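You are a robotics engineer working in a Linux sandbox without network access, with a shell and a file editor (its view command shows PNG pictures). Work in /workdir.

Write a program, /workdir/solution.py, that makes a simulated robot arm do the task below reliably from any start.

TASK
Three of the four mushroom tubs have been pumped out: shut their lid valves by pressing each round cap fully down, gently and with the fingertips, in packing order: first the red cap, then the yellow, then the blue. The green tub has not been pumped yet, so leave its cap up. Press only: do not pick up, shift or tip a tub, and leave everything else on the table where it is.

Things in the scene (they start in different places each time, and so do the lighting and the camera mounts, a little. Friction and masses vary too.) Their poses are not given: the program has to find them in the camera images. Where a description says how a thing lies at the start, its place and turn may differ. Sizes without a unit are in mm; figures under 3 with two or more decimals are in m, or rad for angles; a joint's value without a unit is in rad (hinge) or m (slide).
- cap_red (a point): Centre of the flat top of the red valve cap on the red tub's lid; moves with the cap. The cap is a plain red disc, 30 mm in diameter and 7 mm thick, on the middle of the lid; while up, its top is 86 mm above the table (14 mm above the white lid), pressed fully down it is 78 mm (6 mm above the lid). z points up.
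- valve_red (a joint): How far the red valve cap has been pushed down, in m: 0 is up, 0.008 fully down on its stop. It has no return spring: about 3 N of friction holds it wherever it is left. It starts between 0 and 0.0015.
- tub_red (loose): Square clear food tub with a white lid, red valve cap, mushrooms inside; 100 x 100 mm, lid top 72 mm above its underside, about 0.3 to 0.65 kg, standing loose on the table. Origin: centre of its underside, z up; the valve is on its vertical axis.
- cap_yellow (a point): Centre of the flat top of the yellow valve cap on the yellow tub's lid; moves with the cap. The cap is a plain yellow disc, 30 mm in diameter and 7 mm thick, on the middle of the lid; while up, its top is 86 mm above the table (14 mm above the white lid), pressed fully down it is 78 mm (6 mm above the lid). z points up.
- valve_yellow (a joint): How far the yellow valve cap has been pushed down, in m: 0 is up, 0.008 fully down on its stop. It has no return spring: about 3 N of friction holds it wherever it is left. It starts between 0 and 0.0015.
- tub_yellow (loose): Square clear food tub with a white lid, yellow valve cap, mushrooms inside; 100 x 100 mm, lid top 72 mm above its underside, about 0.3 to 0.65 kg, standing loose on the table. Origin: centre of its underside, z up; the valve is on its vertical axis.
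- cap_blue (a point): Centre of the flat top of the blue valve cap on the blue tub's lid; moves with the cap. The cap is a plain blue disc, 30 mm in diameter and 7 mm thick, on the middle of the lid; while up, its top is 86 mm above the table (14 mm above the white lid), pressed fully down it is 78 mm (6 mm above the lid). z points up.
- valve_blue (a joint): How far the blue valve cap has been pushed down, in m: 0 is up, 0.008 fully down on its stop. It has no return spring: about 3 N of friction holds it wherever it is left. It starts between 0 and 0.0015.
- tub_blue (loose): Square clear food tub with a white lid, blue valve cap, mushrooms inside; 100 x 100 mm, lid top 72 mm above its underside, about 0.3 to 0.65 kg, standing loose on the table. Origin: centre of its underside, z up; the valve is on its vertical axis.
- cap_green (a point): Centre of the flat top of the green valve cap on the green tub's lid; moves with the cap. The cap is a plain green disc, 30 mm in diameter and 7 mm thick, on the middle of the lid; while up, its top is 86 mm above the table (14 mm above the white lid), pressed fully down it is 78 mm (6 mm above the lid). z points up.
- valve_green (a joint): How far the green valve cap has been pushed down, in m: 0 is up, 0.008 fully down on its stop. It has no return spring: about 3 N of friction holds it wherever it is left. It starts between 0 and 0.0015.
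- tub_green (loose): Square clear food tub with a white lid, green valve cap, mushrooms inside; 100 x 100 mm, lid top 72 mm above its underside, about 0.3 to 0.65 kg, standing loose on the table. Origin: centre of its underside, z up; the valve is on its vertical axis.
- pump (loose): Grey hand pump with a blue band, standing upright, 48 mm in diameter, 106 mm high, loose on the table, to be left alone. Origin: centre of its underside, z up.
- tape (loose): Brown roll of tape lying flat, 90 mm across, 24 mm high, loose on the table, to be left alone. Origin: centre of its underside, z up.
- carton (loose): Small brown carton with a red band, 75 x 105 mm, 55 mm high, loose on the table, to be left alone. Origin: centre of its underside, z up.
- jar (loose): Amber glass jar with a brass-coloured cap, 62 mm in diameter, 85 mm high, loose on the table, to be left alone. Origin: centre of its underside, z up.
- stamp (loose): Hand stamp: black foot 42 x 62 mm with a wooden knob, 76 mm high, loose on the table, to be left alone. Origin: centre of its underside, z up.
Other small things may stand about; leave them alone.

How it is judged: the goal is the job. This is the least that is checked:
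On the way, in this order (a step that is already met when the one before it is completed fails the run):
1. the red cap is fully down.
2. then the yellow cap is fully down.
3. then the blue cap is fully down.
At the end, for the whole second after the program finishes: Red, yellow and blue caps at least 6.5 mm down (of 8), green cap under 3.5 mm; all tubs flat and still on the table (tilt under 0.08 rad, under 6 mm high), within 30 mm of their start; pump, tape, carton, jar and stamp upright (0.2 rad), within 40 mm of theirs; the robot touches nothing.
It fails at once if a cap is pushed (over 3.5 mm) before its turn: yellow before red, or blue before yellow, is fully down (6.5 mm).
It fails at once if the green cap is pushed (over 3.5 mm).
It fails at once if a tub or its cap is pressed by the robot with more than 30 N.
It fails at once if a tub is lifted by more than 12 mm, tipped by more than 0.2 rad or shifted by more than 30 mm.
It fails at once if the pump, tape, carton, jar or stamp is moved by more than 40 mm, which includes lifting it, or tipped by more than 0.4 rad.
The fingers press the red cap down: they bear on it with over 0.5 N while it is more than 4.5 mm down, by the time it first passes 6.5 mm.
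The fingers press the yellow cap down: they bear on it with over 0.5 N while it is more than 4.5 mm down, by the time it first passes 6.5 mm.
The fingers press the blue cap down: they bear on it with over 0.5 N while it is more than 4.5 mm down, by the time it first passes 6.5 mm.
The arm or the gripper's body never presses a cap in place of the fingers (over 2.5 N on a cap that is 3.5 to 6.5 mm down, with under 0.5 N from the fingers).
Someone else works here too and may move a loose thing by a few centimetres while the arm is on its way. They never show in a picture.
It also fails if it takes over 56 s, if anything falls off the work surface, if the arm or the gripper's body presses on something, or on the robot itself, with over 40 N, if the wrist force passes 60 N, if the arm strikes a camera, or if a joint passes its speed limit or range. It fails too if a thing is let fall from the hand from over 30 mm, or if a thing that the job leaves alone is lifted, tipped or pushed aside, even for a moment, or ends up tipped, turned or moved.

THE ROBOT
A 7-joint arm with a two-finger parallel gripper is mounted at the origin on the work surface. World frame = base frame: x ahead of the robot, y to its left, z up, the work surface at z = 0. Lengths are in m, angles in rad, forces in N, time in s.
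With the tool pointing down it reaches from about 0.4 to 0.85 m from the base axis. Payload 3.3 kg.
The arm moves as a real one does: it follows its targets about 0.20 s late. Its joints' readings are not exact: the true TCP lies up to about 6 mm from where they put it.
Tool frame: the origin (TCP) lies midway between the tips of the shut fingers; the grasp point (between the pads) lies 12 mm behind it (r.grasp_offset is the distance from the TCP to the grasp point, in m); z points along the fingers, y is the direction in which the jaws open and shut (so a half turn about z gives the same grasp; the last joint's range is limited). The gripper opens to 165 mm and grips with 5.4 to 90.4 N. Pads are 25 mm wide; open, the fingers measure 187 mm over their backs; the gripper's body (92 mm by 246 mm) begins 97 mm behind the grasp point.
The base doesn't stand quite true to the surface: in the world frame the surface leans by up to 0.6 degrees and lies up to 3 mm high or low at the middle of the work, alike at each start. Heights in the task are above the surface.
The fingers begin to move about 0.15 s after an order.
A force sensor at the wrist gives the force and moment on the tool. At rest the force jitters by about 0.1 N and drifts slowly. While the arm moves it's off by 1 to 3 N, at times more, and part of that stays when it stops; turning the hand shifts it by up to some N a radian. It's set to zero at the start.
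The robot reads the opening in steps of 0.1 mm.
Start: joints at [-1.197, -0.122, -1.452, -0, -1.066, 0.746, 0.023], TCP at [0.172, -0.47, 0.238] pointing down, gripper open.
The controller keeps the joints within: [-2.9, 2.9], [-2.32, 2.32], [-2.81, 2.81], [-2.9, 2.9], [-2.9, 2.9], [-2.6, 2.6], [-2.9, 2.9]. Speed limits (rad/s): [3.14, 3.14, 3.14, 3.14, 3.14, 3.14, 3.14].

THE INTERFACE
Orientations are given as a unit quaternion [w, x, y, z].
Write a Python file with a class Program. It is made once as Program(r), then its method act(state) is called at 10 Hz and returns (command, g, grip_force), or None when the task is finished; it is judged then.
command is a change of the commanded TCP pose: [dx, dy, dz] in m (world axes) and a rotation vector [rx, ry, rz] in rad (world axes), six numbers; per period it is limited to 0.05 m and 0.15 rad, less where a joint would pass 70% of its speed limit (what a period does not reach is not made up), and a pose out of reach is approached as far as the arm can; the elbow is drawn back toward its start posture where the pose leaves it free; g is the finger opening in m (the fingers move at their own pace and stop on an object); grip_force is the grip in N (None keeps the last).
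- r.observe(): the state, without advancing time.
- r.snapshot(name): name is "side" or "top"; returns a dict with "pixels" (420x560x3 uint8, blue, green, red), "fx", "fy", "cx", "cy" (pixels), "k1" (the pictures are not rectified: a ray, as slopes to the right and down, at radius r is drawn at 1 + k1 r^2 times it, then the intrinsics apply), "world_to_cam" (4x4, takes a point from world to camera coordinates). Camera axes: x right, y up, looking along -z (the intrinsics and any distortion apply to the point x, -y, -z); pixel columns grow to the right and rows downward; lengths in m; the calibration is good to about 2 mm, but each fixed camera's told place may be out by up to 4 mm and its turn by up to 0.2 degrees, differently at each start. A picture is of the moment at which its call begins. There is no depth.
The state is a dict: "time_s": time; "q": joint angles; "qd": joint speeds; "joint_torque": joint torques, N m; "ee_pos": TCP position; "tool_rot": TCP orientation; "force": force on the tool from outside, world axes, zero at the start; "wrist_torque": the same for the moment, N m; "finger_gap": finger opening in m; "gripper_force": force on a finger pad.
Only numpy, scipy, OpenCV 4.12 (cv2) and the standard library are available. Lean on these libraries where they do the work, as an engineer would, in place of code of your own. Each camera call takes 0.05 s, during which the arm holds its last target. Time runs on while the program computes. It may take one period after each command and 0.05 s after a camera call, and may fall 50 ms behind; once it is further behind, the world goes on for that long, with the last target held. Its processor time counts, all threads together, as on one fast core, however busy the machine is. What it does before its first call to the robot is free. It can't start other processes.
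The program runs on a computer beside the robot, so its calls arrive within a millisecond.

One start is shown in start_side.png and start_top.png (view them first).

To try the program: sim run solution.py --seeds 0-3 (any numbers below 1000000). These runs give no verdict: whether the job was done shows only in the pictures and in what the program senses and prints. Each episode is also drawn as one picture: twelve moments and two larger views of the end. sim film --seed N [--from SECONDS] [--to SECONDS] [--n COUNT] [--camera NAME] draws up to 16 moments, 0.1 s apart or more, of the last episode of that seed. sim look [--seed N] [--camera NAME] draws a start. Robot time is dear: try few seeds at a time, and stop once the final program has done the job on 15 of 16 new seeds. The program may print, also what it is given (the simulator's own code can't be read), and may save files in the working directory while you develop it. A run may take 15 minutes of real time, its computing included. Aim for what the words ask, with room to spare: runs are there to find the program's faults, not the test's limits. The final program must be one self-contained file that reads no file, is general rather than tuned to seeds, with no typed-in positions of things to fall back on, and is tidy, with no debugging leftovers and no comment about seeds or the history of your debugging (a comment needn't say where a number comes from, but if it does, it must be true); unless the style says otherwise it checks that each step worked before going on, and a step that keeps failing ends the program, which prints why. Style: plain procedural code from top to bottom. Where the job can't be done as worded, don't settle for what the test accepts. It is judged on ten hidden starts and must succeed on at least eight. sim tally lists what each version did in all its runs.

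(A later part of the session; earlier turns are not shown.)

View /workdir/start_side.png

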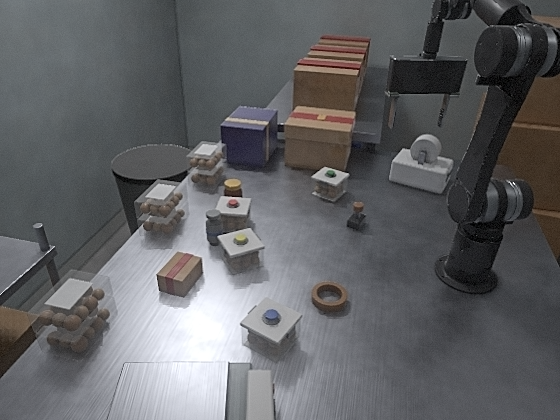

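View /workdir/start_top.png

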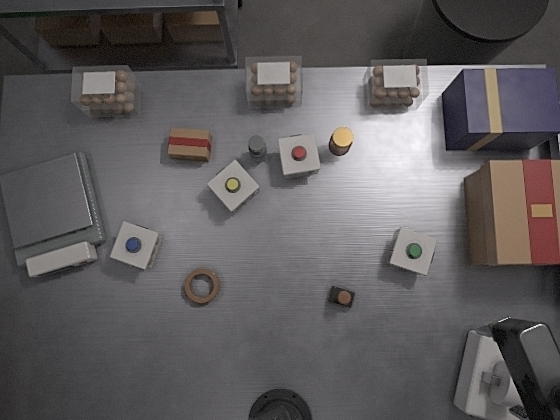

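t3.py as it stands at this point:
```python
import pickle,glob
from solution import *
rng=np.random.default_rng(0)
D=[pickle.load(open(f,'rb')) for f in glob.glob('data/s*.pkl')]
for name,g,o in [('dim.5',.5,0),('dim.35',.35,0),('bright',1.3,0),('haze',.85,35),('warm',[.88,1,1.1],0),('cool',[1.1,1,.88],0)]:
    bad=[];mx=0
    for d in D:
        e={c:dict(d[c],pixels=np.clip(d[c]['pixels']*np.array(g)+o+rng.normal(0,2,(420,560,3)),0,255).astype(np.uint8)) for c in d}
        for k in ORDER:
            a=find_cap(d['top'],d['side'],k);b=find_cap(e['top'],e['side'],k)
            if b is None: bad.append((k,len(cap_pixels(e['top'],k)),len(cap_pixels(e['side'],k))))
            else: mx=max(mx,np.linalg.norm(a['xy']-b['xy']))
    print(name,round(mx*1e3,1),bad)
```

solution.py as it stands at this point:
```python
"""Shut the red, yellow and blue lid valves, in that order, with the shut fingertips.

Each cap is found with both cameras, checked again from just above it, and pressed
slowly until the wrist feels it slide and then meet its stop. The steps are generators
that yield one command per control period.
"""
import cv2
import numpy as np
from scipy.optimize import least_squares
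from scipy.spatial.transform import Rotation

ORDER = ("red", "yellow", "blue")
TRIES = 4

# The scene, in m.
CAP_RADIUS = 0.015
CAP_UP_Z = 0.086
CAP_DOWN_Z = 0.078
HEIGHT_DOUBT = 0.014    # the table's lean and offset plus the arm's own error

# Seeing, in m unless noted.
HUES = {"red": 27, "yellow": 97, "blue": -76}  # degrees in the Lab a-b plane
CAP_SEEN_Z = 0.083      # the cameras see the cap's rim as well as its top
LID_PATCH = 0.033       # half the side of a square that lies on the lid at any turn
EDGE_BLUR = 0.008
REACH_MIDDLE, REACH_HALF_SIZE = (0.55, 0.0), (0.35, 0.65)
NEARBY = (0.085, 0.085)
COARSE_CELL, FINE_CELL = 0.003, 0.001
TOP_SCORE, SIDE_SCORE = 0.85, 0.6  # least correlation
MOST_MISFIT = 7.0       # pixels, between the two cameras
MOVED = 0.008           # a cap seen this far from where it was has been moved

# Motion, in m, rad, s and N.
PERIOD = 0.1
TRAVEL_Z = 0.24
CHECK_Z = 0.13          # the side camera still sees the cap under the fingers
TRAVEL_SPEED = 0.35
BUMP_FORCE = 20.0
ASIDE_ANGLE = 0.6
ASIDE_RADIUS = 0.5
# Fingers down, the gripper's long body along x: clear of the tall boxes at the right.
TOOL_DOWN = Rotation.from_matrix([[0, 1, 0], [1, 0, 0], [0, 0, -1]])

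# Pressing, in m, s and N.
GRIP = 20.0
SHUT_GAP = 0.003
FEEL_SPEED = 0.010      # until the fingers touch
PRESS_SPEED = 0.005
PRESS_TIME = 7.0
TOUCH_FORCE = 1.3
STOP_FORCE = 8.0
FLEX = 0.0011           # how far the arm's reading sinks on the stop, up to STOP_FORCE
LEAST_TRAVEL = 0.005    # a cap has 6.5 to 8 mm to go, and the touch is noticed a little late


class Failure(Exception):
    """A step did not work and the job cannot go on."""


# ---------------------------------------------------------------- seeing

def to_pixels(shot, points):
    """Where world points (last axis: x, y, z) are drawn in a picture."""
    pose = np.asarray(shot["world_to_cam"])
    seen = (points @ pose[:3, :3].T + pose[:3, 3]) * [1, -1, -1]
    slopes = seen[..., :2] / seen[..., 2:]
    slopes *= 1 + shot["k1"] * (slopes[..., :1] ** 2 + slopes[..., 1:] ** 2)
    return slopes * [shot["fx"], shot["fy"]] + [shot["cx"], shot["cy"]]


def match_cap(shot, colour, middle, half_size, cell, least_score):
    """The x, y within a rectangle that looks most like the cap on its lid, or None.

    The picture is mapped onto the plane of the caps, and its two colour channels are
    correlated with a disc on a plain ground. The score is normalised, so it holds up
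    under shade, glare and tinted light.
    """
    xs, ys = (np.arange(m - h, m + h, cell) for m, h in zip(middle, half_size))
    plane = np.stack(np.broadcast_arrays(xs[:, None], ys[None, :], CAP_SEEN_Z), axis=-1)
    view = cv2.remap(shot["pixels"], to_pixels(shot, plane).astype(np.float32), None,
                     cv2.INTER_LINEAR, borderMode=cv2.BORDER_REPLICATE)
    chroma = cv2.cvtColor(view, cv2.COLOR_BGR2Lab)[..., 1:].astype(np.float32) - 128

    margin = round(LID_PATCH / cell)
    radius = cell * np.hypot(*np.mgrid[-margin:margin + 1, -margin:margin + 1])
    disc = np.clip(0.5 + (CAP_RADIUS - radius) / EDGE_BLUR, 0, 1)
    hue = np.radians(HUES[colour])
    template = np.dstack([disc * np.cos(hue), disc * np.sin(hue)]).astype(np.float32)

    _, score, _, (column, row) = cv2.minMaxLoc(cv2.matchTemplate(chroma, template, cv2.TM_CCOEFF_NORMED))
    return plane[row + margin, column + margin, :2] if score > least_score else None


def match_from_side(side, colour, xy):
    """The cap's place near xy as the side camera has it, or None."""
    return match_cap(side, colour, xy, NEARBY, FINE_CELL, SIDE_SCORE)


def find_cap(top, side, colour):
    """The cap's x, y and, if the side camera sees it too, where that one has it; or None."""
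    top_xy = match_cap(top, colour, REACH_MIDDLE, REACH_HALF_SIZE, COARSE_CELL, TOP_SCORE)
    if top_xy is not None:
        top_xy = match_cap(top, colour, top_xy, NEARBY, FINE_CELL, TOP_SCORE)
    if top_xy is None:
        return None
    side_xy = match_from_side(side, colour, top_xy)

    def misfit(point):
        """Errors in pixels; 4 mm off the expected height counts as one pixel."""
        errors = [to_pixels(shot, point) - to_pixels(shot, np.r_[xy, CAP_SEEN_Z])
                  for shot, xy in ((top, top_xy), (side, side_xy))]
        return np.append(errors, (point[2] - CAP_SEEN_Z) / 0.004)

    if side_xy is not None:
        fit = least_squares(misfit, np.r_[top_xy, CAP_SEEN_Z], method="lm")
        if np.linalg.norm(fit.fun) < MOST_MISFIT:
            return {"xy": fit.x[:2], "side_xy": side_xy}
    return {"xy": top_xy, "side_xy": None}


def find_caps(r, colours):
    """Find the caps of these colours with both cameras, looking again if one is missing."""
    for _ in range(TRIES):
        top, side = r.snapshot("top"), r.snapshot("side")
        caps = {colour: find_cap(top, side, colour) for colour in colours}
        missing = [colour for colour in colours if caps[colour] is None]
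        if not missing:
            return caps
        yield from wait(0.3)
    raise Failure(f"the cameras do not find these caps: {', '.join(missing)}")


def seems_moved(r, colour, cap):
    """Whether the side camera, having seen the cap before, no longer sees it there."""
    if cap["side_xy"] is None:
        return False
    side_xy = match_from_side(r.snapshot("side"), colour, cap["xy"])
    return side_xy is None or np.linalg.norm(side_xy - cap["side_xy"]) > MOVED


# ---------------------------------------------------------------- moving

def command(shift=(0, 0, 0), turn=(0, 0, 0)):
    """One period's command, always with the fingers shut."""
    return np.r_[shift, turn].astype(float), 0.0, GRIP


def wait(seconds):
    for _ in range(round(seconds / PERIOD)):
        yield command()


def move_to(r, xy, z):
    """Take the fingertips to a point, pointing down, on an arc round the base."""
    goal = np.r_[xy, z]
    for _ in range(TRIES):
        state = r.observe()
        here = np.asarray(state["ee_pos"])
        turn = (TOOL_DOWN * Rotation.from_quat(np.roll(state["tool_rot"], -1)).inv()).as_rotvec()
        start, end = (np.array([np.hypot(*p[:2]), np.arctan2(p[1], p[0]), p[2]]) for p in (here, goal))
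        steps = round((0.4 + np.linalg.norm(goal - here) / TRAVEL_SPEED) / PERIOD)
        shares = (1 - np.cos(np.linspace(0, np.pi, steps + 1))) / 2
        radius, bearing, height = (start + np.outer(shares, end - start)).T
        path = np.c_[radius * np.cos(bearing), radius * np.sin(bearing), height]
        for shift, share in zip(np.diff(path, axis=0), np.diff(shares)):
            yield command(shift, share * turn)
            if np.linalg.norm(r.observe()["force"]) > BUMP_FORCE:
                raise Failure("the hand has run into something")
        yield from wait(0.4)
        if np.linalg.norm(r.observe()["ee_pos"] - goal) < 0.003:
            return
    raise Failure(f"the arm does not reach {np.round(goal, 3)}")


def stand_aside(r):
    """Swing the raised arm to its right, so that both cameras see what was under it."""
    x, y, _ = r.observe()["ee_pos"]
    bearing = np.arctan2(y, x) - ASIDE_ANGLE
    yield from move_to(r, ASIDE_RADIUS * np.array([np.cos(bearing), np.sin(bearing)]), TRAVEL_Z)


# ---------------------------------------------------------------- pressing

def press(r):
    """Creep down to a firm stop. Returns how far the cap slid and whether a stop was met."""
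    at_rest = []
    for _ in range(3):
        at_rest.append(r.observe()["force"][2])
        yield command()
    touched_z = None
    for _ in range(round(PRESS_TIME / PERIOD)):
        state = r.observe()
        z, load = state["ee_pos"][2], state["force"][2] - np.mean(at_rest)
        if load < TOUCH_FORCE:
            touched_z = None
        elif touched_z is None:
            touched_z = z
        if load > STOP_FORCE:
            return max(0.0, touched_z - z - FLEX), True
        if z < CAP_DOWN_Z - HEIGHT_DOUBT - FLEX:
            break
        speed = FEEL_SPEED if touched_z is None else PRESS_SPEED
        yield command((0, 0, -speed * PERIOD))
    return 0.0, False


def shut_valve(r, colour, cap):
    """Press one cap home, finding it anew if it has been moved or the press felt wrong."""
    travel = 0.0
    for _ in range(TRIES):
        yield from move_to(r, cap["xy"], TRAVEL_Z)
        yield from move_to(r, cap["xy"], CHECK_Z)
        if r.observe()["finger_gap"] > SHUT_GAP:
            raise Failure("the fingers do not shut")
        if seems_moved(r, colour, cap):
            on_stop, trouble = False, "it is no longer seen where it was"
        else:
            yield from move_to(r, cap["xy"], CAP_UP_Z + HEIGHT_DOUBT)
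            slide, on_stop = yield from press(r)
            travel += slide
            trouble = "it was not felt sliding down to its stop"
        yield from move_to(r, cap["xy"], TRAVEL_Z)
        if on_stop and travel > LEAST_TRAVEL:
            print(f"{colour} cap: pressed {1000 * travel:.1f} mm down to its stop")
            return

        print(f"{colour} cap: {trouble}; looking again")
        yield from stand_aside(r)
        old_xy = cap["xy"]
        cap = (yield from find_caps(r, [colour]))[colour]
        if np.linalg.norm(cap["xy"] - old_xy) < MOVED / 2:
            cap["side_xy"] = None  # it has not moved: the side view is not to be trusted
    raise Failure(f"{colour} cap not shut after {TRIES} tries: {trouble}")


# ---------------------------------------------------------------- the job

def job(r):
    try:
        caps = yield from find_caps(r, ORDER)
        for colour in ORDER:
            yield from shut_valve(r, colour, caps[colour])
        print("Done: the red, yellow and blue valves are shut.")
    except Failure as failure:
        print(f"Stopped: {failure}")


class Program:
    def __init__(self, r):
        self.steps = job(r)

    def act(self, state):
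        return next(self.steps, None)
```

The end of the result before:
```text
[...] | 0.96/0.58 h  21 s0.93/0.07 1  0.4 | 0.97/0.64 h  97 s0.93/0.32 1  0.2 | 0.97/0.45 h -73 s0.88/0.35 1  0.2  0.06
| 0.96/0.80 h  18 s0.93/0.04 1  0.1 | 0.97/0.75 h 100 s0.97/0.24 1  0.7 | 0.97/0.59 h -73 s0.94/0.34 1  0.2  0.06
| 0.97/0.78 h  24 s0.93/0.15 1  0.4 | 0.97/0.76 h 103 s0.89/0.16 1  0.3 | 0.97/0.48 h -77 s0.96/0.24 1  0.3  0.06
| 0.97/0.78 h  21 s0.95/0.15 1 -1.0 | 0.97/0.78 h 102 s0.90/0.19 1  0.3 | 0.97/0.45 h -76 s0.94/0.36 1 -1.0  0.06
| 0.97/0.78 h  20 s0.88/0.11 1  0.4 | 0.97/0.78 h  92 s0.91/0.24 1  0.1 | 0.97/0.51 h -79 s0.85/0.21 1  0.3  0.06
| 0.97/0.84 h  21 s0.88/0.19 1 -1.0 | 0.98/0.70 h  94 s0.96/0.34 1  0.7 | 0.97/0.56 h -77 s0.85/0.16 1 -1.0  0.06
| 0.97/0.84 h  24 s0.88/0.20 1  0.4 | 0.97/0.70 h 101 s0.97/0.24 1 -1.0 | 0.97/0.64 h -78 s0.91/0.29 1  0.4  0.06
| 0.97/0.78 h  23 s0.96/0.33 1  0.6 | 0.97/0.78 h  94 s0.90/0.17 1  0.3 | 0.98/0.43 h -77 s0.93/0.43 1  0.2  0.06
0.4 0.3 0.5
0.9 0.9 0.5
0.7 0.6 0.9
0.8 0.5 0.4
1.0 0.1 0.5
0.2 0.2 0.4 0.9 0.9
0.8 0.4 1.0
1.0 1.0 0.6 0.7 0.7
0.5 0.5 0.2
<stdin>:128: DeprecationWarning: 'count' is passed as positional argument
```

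```bash
cd /workdir; sed -i 's/"red": 27/"red": 23/; s/SIDE_SCORE = 0.85/SIDE_SCORE = 0.88/' solution.py
sed -i 's/bad.append(.*/bad.append(k)/' t3.py; python3 t3.py
cat solution.py > inj.py; cat >> inj.py <<'E'
_fc=find_caps
def find_caps(r,colours):
    c=yield from _fc(r,colours)
    if len(c)==3:
        c['red']['xy']=c['red']['xy']+[0.033,0]
        for k in('xy','side_xy'): c['blue'][k]=c['blue'][k]+[-0.02,0.025]
    return c
E
sim run inj.py --seeds 220; sim run solution.py --seeds 102;  sim run solution.py --seeds 300-307
```

```text
dim.5 1.5 ['blue', 'yellow']
dim.35 1.0 ['yellow', 'blue', 'red', 'yellow', 'yellow', 'blue', 'red', 'yellow', 'blue', 'red', 'yellow', 'blue', 'red', 'yellow', 'blue', 'red', 'yellow', 'blue', 'red', 'yellow', 'blue', 'red', 'yellow', 'blue', 'red', 'yellow', 'blue', 'red', 'red', 'yellow', 'blue', 'red', 'yellow', 'blue', 'red', 'yellow', 'blue']
bright 1.0 []
haze 1.0 []
warm 1.3 []
cool 1.3 []
seed 220: ran (50.28 s, 0.12 s of it while the program computed)
  peaks (forces smoothed over 0.04 s; joint_speed as a share of its limit): {'wrist_N': 11.62, 'joint_speed': 0.33}
  printed:
    red cap: it was not felt sliding down to its stop; looking again
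    red cap: pressed 7.1 mm down to its stop
    yellow cap: pressed 6.5 mm down to its stop
    blue cap: it is no longer seen where it was; looking again
    blue cap: pressed 6.6 mm down to its stop
    Done: the red, yellow and blue valves are shut.
seed 220 drawn, picture: /workdir/pics/film_37_220.png
1 run
seed 102: ran (30.47 s, 0.12 s of it while the program computed)
  peaks (forces smoothed over 0.04 s; joint_speed as a share of its limit): {'wrist_N': 9.68, 'joint_speed': 0.39}
  printed:
    red cap: pressed 6.8 mm down to its stop
    yellow cap: pressed 7.5 mm down to its stop
    blue cap: pressed 6.9 mm down to its stop
    Done: the red, yellow and blue valves are shut.
seed 102 drawn, picture: /workdir/pics/film_38_102.png
1 run
seed 300: ran (33.79 s, 0.14 s of it while the program computed)
  peaks (forces smoothed over 0.04 s; joint_speed as a share of its limit): {'wrist_N': 9.54, 'joint_speed': 0.35}
  printed:
    red cap: pressed 7.5 mm down to its stop
    yellow cap: pressed 7.1 mm down to its stop
    blue cap: pressed 8.0 mm down to its stop
    Done: the red, yellow and blue valves are shut.
seed 301: ran (33.68 s, 0.13 s of it while the program computed)
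  peaks (forces smoothed over 0.04 s; joint_speed as a share of its limit): {'wrist_N': 9.26, 'joint_speed': 0.33}
  printed:
    red cap: pressed 7.2 mm down to its stop
    yellow cap: pressed 8.0 mm down to its stop
    blue cap: pressed 6.4 mm down to its stop
    Done: the red, yellow and blue valves are shut.
seed 302: ran (31.08 s, 0.13 s of it while the program computed)
  peaks (forces smoothed over 0.04 s; joint_speed as a share of its limit): {'wrist_N': 9.44, 'joint_speed': 0.33}
  printed:
    red cap: pressed 7.0 mm down to its stop
    yellow cap: pressed 6.4 mm down to its stop
    blue cap: pressed 7.8 mm down to its stop
    Done: the red, yellow and blue valves are shut.
seed 303: ran (32.08 s, 0.13 s of it while the program computed)
  peaks (forces smoothed over 0.04 s; joint_speed as a share of its limit): {'wrist_N': 9.23, 'joint_speed': 0.38}
  printed:
    red cap: pressed 7.8 mm down to its stop
    yellow cap: pressed 7.4 mm down to its stop
    blue cap: pressed 7.2 mm down to its stop
    Done: the red, yellow and blue valves are shut.
seed 304: ran (31.97 s, 0.12 s of it while the program computed)
  peaks (forces smoothed over 0.04 s; joint_speed as a share of its limit): {'wrist_N': 9.52, 'joint_speed': 0.33}
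  printed:
    red cap: pressed 7.3 mm down to its stop
    yellow cap: pressed 6.9 mm down to its stop
    blue cap: pressed 7.8 mm down to its stop
    Done: the red, yellow and blue valves are shut.
seed 305: ran (29.97 s, 0.12 s of it while the program computed)
  peaks (forces smoothed over 0.04 s; joint_speed as a share of its limit): {'wrist_N': 9.77, 'joint_speed': 0.34}
  printed:
    red cap: pressed 7.5 mm down to its stop
    yellow cap: pressed 7.3 mm down to its stop
    blue cap: pressed 7.6 mm down to its stop
    Done: the red, yellow and blue valves are shut.
seed 306: ran (31.69 s, 0.14 s of it while the program computed)
  peaks (forces smoothed over 0.04 s; joint_speed as a share of its limit): {'wrist_N': 9.1, 'joint_speed': 0.38}
  printed:
    red cap: pressed 7.4 mm down to its stop
    yellow cap: pressed 6.4 mm down to its stop
    blue cap: pressed 7.0 mm down to its stop
    Done: the red, yellow and blue valves are shut.
seed 307: ran (31.17 s, 0.12 s of it while the program computed)
  peaks (forces smoothed over 0.04 s; joint_speed as a share of its limit): {'wrist_N': 9.08, 'joint_speed': 0.35}
  printed:
    red cap: pressed 7.2 mm down to its stop
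    yellow cap: pressed 7.5 mm down to its stop
    blue cap: pressed 6.7 mm down to its stop
    Done: the red, yellow and blue valves are shut.
seed 300 drawn, picture: /workdir/pics/film_46_300.png
seed 301 drawn, picture: /workdir/pics/film_46_301.png
seed 302 drawn, picture: /workdir/pics/film_46_302.png
seed 303 drawn, picture: /workdir/pics/film_46_303.png
seed 304 drawn, picture: /workdir/pics/film_46_304.png
seed 305 drawn, picture: /workdir/pics/film_46_305.png
seed 306 drawn, picture: /workdir/pics/film_46_306.png
seed 307 drawn, picture: /workdir/pics/film_46_307.png
8 run
```

```bash
cd /workdir; sim run solution.py --seeds 308-315; python3 - <<'E'
import cv2,glob,numpy as np
for n,rg in enumerate((range(300,308),range(308,316))):
    t=[]
    for s in rg:
        im=cv2.imread(glob.glob(f'pics/film_*_{s}.png')[0])
        a=cv2.resize(im[:225,:300],(600,450),interpolation=cv2.INTER_CUBIC); b=im[675:1125,600:]
        t.append(np.hstack([x[160:410,110:480] for x in (a,b)]))
    cv2.imwrite(f'pics/end{n}.png',np.vstack([np.hstack(t[i:i+2]) for i in range(0,8,2)]))
E
sim tally; cat solution.py
```

View /workdir/pics/end0.png

View /workdir/pics/end1.png

```text
seed 308: ran (33.59 s, 0.14 s of it while the program computed)
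  peaks (forces smoothed over 0.04 s; joint_speed as a share of its limit): {'wrist_N': 9.0, 'joint_speed': 0.32}
  printed:
    red cap: pressed 7.1 mm down to its stop
    yellow cap: pressed 7.7 mm down to its stop
    blue cap: pressed 8.0 mm down to its stop
    Done: the red, yellow and blue valves are shut.
seed 309: ran (31.1 s, 0.15 s of it while the program computed)
  peaks (forces smoothed over 0.04 s; joint_speed as a share of its limit): {'wrist_N': 9.42, 'joint_speed': 0.31}
  printed:
    red cap: pressed 7.6 mm down to its stop
    yellow cap: pressed 7.4 mm down to its stop
    blue cap: pressed 7.4 mm down to its stop
    Done: the red, yellow and blue valves are shut.
seed 310: ran (32.4 s, 0.15 s of it while the program computed)
  peaks (forces smoothed over 0.04 s; joint_speed as a share of its limit): {'wrist_N': 8.83, 'joint_speed': 0.39}
  printed:
    red cap: pressed 7.1 mm down to its stop
    yellow cap: pressed 6.4 mm down to its stop
    blue cap: pressed 6.5 mm down to its stop
    Done: the red, yellow and blue valves are shut.
seed 311: ran (31.21 s, 0.16 s of it while the program computed)
  peaks (forces smoothed over 0.04 s; joint_speed as a share of its limit): {'wrist_N': 9.52, 'joint_speed': 0.33}
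  printed:
    red cap: pressed 7.6 mm down to its stop
    yellow cap: pressed 7.4 mm down to its stop
    blue cap: pressed 6.8 mm down to its stop
    Done: the red, yellow and blue valves are shut.
seed 312: ran (30.67 s, 0.12 s of it while the program computed)
  peaks (forces smoothed over 0.04 s; joint_speed as a share of its limit): {'wrist_N': 8.95, 'joint_speed': 0.3}
  printed:
    red cap: pressed 6.7 mm down to its stop
    yellow cap: pressed 6.4 mm down to its stop
    blue cap: pressed 6.9 mm down to its stop
    Done: the red, yellow and blue valves are shut.
seed 313: ran (32.37 s, 0.12 s of it while the program computed)
  peaks (forces smoothed over 0.04 s; joint_speed as a share of its limit): {'wrist_N': 9.24, 'joint_speed': 0.37}
  printed:
    red cap: pressed 7.8 mm down to its stop
    yellow cap: pressed 6.9 mm down to its stop
    blue cap: pressed 7.4 mm down to its stop
    Done: the red, yellow and blue valves are shut.
seed 314: ran (32.28 s, 0.13 s of it while the program computed)
  peaks (forces smoothed over 0.04 s; joint_speed as a share of its limit): {'wrist_N': 9.62, 'joint_speed': 0.39}
  printed:
    red cap: pressed 6.6 mm down to its stop
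    yellow cap: pressed 7.2 mm down to its stop
    blue cap: pressed 7.6 mm down to its stop
    Done: the red, yellow and blue valves are shut.
seed 315: ran (30.38 s, 0.13 s of it while the program computed)
  peaks (forces smoothed over 0.04 s; joint_speed as a share of its limit): {'wrist_N': 8.88, 'joint_speed': 0.35}
  printed:
    red cap: pressed 6.4 mm down to its stop
    yellow cap: pressed 6.1 mm down to its stop
    blue cap: pressed 6.3 mm down to its stop
    Done: the red, yellow and blue valves are shut.
seed 308 drawn, picture: /workdir/pics/film_54_308.png
seed 309 drawn, picture: /workdir/pics/film_54_309.png
seed 310 drawn, picture: /workdir/pics/film_54_310.png
seed 311 drawn, picture: /workdir/pics/film_54_311.png
seed 312 drawn, picture: /workdir/pics/film_54_312.png
seed 313 drawn, picture: /workdir/pics/film_54_313.png
seed 314 drawn, picture: /workdir/pics/film_54_314.png
seed 315 drawn, picture: /workdir/pics/film_54_315.png
8 run
version 1, hover.py: 1 runs, on seeds 1; peak wrist force 1 N, highest fall 0 mm, largest shift of a thing to be left alone 0 mm
version 2, grab.py: 17 runs, on seeds 0-11,102,214,220-222; peak wrist force 0 N, highest fall 0 mm, largest shift of a thing to be left alone 0 mm
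version 3, dbg.py: 2 runs, on seeds 0-1; peak wrist force 10 N, highest fall 0 mm, largest shift of a thing to be left alone 0 mm
version 4, dbg.py: 6 runs, on seeds 2-7; peak wrist force 10 N, highest fall 0 mm, largest shift of a thing to be left alone 0 mm
version 5, inj.py: 2 runs, on seeds 3,10; peak wrist force 11 N, highest fall 0 mm, largest shift of a thing to be left alone 0 mm
version 6, solution.py: 8 runs, on seeds 100-107; peak wrist force 10 N, highest fall 0 mm, largest shift of a thing to be left alone 0 mm
version 7, inj.py: 1 runs, on seeds 220; peak wrist force 12 N, highest fall 0 mm, largest shift of a thing to be left alone 0 mm
version 8, solution.py as it stands: 17 runs, on seeds 102,300-315; peak wrist force 10 N, highest fall 0 mm, largest shift of a thing to be left alone 0 mm
"""Shut the red, yellow and blue lid valves, in that order, with the shut fingertips.

Each cap is found with both cameras, checked again from just above it, and pressed
slowly until the wrist feels it slide and then meet its stop. The steps are generators
that yield one command per control period.
"""
import cv2
import numpy as np
from scipy.optimize import least_squares
from scipy.spatial.transform import Rotation

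ORDER = ("red", "yellow", "blue")
TRIES = 4

# The scene, in m.
CAP_RADIUS = 0.015
CAP_UP_Z = 0.086
CAP_DOWN_Z = 0.078
HEIGHT_DOUBT = 0.014    # the table's lean and offset plus the arm's own error

# Seeing, in m unless noted.
HUES = {"red": 23, "yellow": 97, "blue": -76}  # degrees in the Lab a-b plane
CAP_SEEN_Z = 0.083      # the cameras see the cap's rim as well as its top
LID_PATCH = 0.033       # half the side of a square that lies on the lid at any turn
EDGE_BLUR = 0.008
REACH_MIDDLE, REACH_HALF_SIZE = (0.55, 0.0), (0.35, 0.65)
NEARBY = (0.085, 0.085)
COARSE_CELL, FINE_CELL = 0.003, 0.001
TOP_SCORE, SIDE_SCORE = 0.88, 0.6  # least correlation
MOST_MISFIT = 7.0       # pixels, between the two cameras
MOVED = 0.008           # a cap seen this far from where it was has been moved

# Motion, in m, rad, s and N.
PERIOD = 0.1
TRAVEL_Z = 0.24
CHECK_Z = 0.13          # the side camera still sees the cap under the fingers
TRAVEL_SPEED = 0.35
BUMP_FORCE = 20.0
ASIDE_ANGLE = 0.6
ASIDE_RADIUS = 0.5
# Fingers down, the gripper's long body along x: clear of the tall boxes at the right.
TOOL_DOWN = Rotation.from_matrix([[0, 1, 0], [1, 0, 0], [0, 0, -1]])

# Pressing, in m, s and N.
GRIP = 20.0
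SHUT_GAP = 0.003
FEEL_SPEED = 0.010      # until the fingers touch
PRESS_SPEED = 0.005
PRESS_TIME = 7.0
TOUCH_FORCE = 1.3
STOP_FORCE = 8.0
FLEX = 0.0011           # how far the arm's reading sinks on the stop, up to STOP_FORCE
LEAST_TRAVEL = 0.005    # a cap has 6.5 to 8 mm to go, and the touch is noticed a little late


class Failure(Exception):
    """A step did not work and the job cannot go on."""


# ---------------------------------------------------------------- seeing

def to_pixels(shot, points):
    """Where world points (last axis: x, y, z) are drawn in a picture."""
    pose = np.asarray(shot["world_to_cam"])
    seen = (points @ pose[:3, :3].T + pose[:3, 3]) * [1, -1, -1]
    slopes = seen[..., :2] / seen[..., 2:]
    slopes *= 1 + shot["k1"] * (slopes[..., :1] ** 2 + slopes[..., 1:] ** 2)
    return slopes * [shot["fx"], shot["fy"]] + [shot["cx"], shot["cy"]]


def match_cap(shot, colour, middle, half_size, cell, least_score):
    """The x, y within a rectangle that looks most like the cap on its lid, or None.

    The picture is mapped onto the plane of the caps, and its two colour channels are
    correlated with a disc on a plain ground. The score is normalised, so it holds up
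    under shade, glare and tinted light.
    """
    xs, ys = (np.arange(m - h, m + h, cell) for m, h in zip(middle, half_size))
    plane = np.stack(np.broadcast_arrays(xs[:, None], ys[None, :], CAP_SEEN_Z), axis=-1)
    view = cv2.remap(shot["pixels"], to_pixels(shot, plane).astype(np.float32), None,
                     cv2.INTER_LINEAR, borderMode=cv2.BORDER_REPLICATE)
    chroma = cv2.cvtColor(view, cv2.COLOR_BGR2Lab)[..., 1:].astype(np.float32) - 128

    margin = round(LID_PATCH / cell)
    radius = cell * np.hypot(*np.mgrid[-margin:margin + 1, -margin:margin + 1])
    disc = np.clip(0.5 + (CAP_RADIUS - radius) / EDGE_BLUR, 0, 1)
    hue = np.radians(HUES[colour])
    template = np.dstack([disc * np.cos(hue), disc * np.sin(hue)]).astype(np.float32)

    _, score, _, (column, row) = cv2.minMaxLoc(cv2.matchTemplate(chroma, template, cv2.TM_CCOEFF_NORMED))
    return plane[row + margin, column + margin, :2] if score > least_score else None


def match_from_side(side, colour, xy):
    """The cap's place near xy as the side camera has it, or None."""
    return match_cap(side, colour, xy, NEARBY, FINE_CELL, SIDE_SCORE)


def find_cap(top, side, colour):
    """The cap's x, y and, if the side camera sees it too, where that one has it; or None."""
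    top_xy = match_cap(top, colour, REACH_MIDDLE, REACH_HALF_SIZE, COARSE_CELL, TOP_SCORE)
    if top_xy is not None:
        top_xy = match_cap(top, colour, top_xy, NEARBY, FINE_CELL, TOP_SCORE)
    if top_xy is None:
        return None
    side_xy = match_from_side(side, colour, top_xy)

    def misfit(point):
        """Errors in pixels; 4 mm off the expected height counts as one pixel."""
        errors = [to_pixels(shot, point) - to_pixels(shot, np.r_[xy, CAP_SEEN_Z])
                  for shot, xy in ((top, top_xy), (side, side_xy))]
        return np.append(errors, (point[2] - CAP_SEEN_Z) / 0.004)

    if side_xy is not None:
        fit = least_squares(misfit, np.r_[top_xy, CAP_SEEN_Z], method="lm")
        if np.linalg.norm(fit.fun) < MOST_MISFIT:
            return {"xy": fit.x[:2], "side_xy": side_xy}
    return {"xy": top_xy, "side_xy": None}


def find_caps(r, colours):
    """Find the caps of these colours with both cameras, looking again if one is missing."""
    for _ in range(TRIES):
        top, side = r.snapshot("top"), r.snapshot("side")
        caps = {colour: find_cap(top, side, colour) for colour in colours}
        missing = [colour for colour in colours if caps[colour] is None]
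        if not missing:
            return caps
        yield from wait(0.3)
    raise Failure(f"the cameras do not find these caps: {', '.join(missing)}")


def seems_moved(r, colour, cap):
    """Whether the side camera, having seen the cap before, no longer sees it there."""
    if cap["side_xy"] is None:
        return False
    side_xy = match_from_side(r.snapshot("side"), colour, cap["xy"])
    return side_xy is None or np.linalg.norm(side_xy - cap["side_xy"]) > MOVED


# ---------------------------------------------------------------- moving

def command(shift=(0, 0, 0), turn=(0, 0, 0)):
    """One period's command, always with the fingers shut."""
    return np.r_[shift, turn].astype(float), 0.0, GRIP


def wait(seconds):
    for _ in range(round(seconds / PERIOD)):
        yield command()


def move_to(r, xy, z):
    """Take the fingertips to a point, pointing down, on an arc round the base."""
    goal = np.r_[xy, z]
    for _ in range(TRIES):
        state = r.observe()
        here = np.asarray(state["ee_pos"])
        turn = (TOOL_DOWN * Rotation.from_quat(np.roll(state["tool_rot"], -1)).inv()).as_rotvec()
        start, end = (np.array([np.hypot(*p[:2]), np.arctan2(p[1], p[0]), p[2]]) for p in (here, goal))
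        steps = round((0.4 + np.linalg.norm(goal - here) / TRAVEL_SPEED) / PERIOD)
        shares = (1 - np.cos(np.linspace(0, np.pi, steps + 1))) / 2
        radius, bearing, height = (start + np.outer(shares, end - start)).T
        path = np.c_[radius * np.cos(bearing), radius * np.sin(bearing), height]
        for shift, share in zip(np.diff(path, axis=0), np.diff(shares)):
            yield command(shift, share * turn)
            if np.linalg.norm(r.observe()["force"]) > BUMP_FORCE:
                raise Failure("the hand has run into something")
        yield from wait(0.4)
        if np.linalg.norm(r.observe()["ee_pos"] - goal) < 0.003:
            return
    raise Failure(f"the arm does not reach {np.round(goal, 3)}")


def stand_aside(r):
    """Swing the raised arm to its right, so that both cameras see what was under it."""
    x, y, _ = r.observe()["ee_pos"]
    bearing = np.arctan2(y, x) - ASIDE_ANGLE
    yield from move_to(r, ASIDE_RADIUS * np.array([np.cos(bearing), np.sin(bearing)]), TRAVEL_Z)


# ---------------------------------------------------------------- pressing

def press(r):
    """Creep down to a firm stop. Returns how far the cap slid and whether a stop was met."""
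    at_rest = []
    for _ in range(3):
        at_rest.append(r.observe()["force"][2])
        yield command()
    touched_z = None
    for _ in range(round(PRESS_TIME / PERIOD)):
        state = r.observe()
        z, load = state["ee_pos"][2], state["force"][2] - np.mean(at_rest)
        if load < TOUCH_FORCE:
            touched_z = None
        elif touched_z is None:
            touched_z = z
        if load > STOP_FORCE:
            return max(0.0, touched_z - z - FLEX), True
        if z < CAP_DOWN_Z - HEIGHT_DOUBT - FLEX:
            break
        speed = FEEL_SPEED if touched_z is None else PRESS_SPEED
        yield command((0, 0, -speed * PERIOD))
    return 0.0, False


def shut_valve(r, colour, cap):
    """Press one cap home, finding it anew if it has been moved or the press felt wrong."""
    travel = 0.0
    for _ in range(TRIES):
        yield from move_to(r, cap["xy"], TRAVEL_Z)
        yield from move_to(r, cap["xy"], CHECK_Z)
        if r.observe()["finger_gap"] > SHUT_GAP:
            raise Failure("the fingers do not shut")
        if seems_moved(r, colour, cap):
            on_stop, trouble = False, "it is no longer seen where it was"
        else:
            yield from move_to(r, cap["xy"], CAP_UP_Z + HEIGHT_DOUBT)
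            slide, on_stop = yield from press(r)
            travel += slide
            trouble = "it was not felt sliding down to its stop"
        yield from move_to(r, cap["xy"], TRAVEL_Z)
        if on_stop and travel > LEAST_TRAVEL:
            print(f"{colour} cap: pressed {1000 * travel:.1f} mm down to its stop")
            return

        print(f"{colour} cap: {trouble}; looking again")
        yield from stand_aside(r)
        old_xy = cap["xy"]
        cap = (yield from find_caps(r, [colour]))[colour]
        if np.linalg.norm(cap["xy"] - old_xy) < MOVED / 2:
            cap["side_xy"] = None  # it has not moved: the side view is not to be trusted
    raise Failure(f"{colour} cap not shut after {TRIES} tries: {trouble}")


# ---------------------------------------------------------------- the job

def job(r):
    try:
        caps = yield from find_caps(r, ORDER)
        for colour in ORDER:
            yield from shut_valve(r, colour, caps[colour])
        print("Done: the red, yellow and blue valves are shut.")
    except Failure as failure:
        print(f"Stopped: {failure}")


class Program:
    def __init__(self, r):
        self.steps = job(r)

    def act(self, state):
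        return next(self.steps, None)
```

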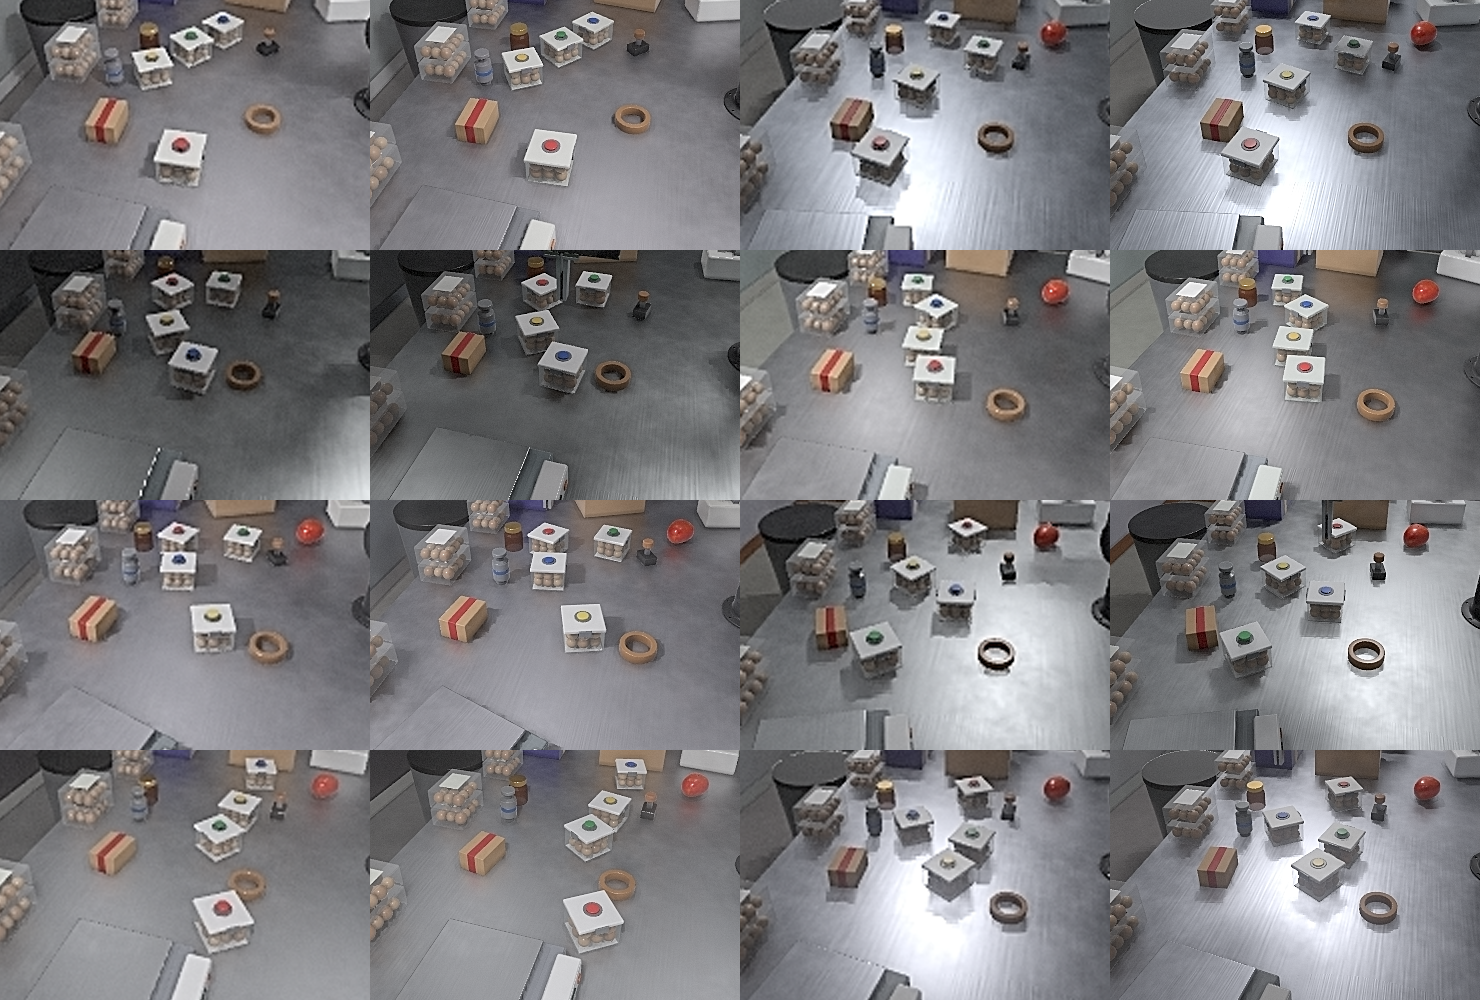

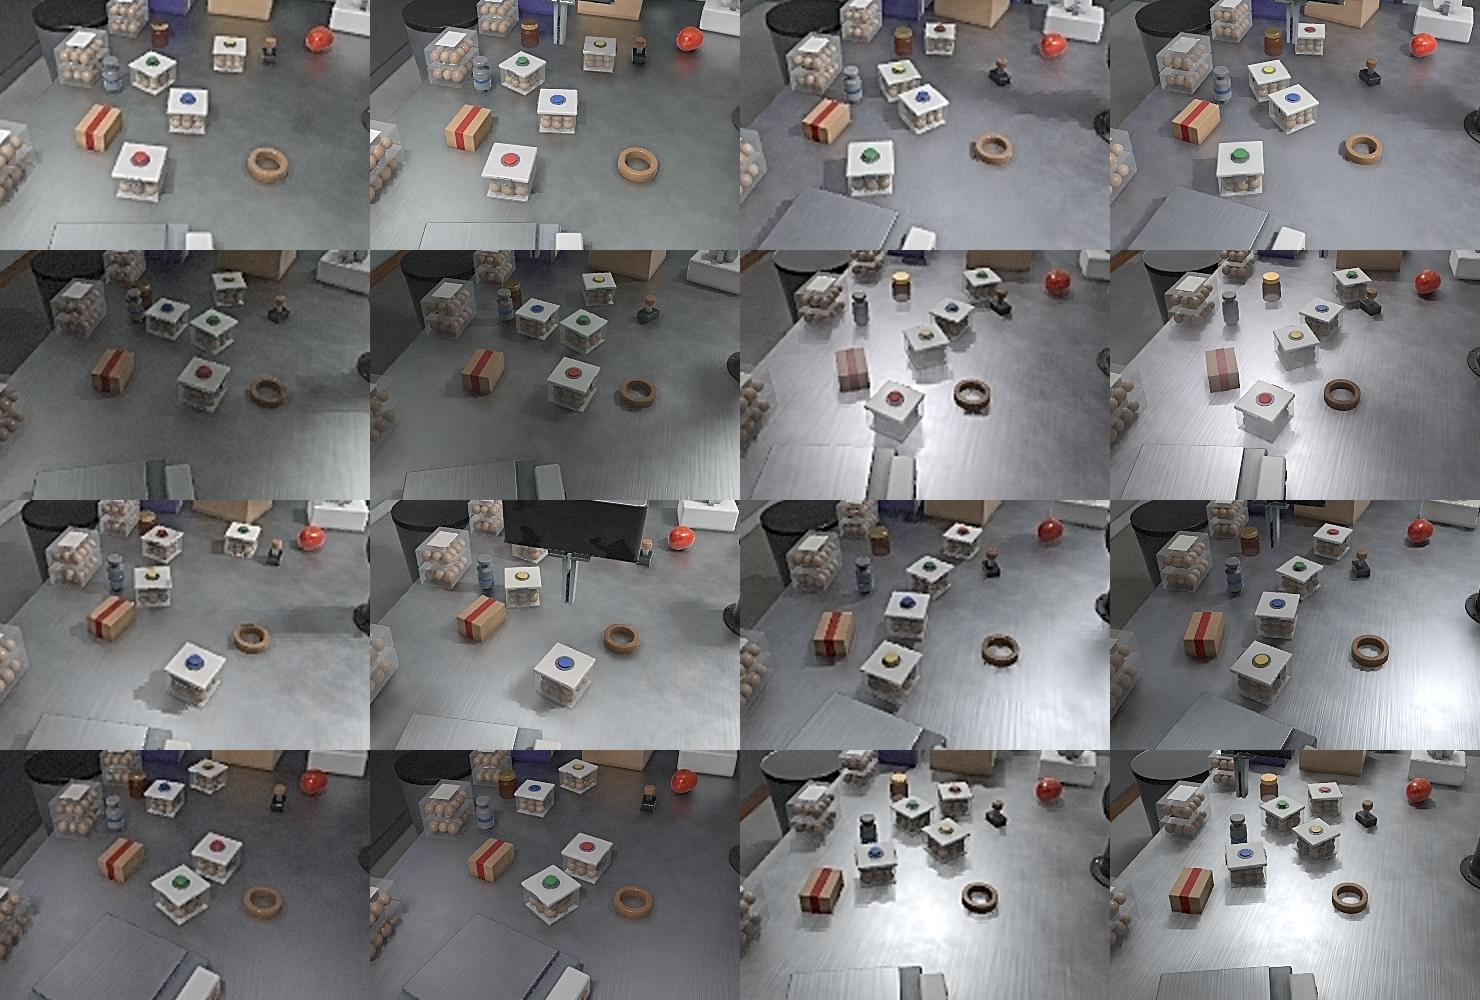

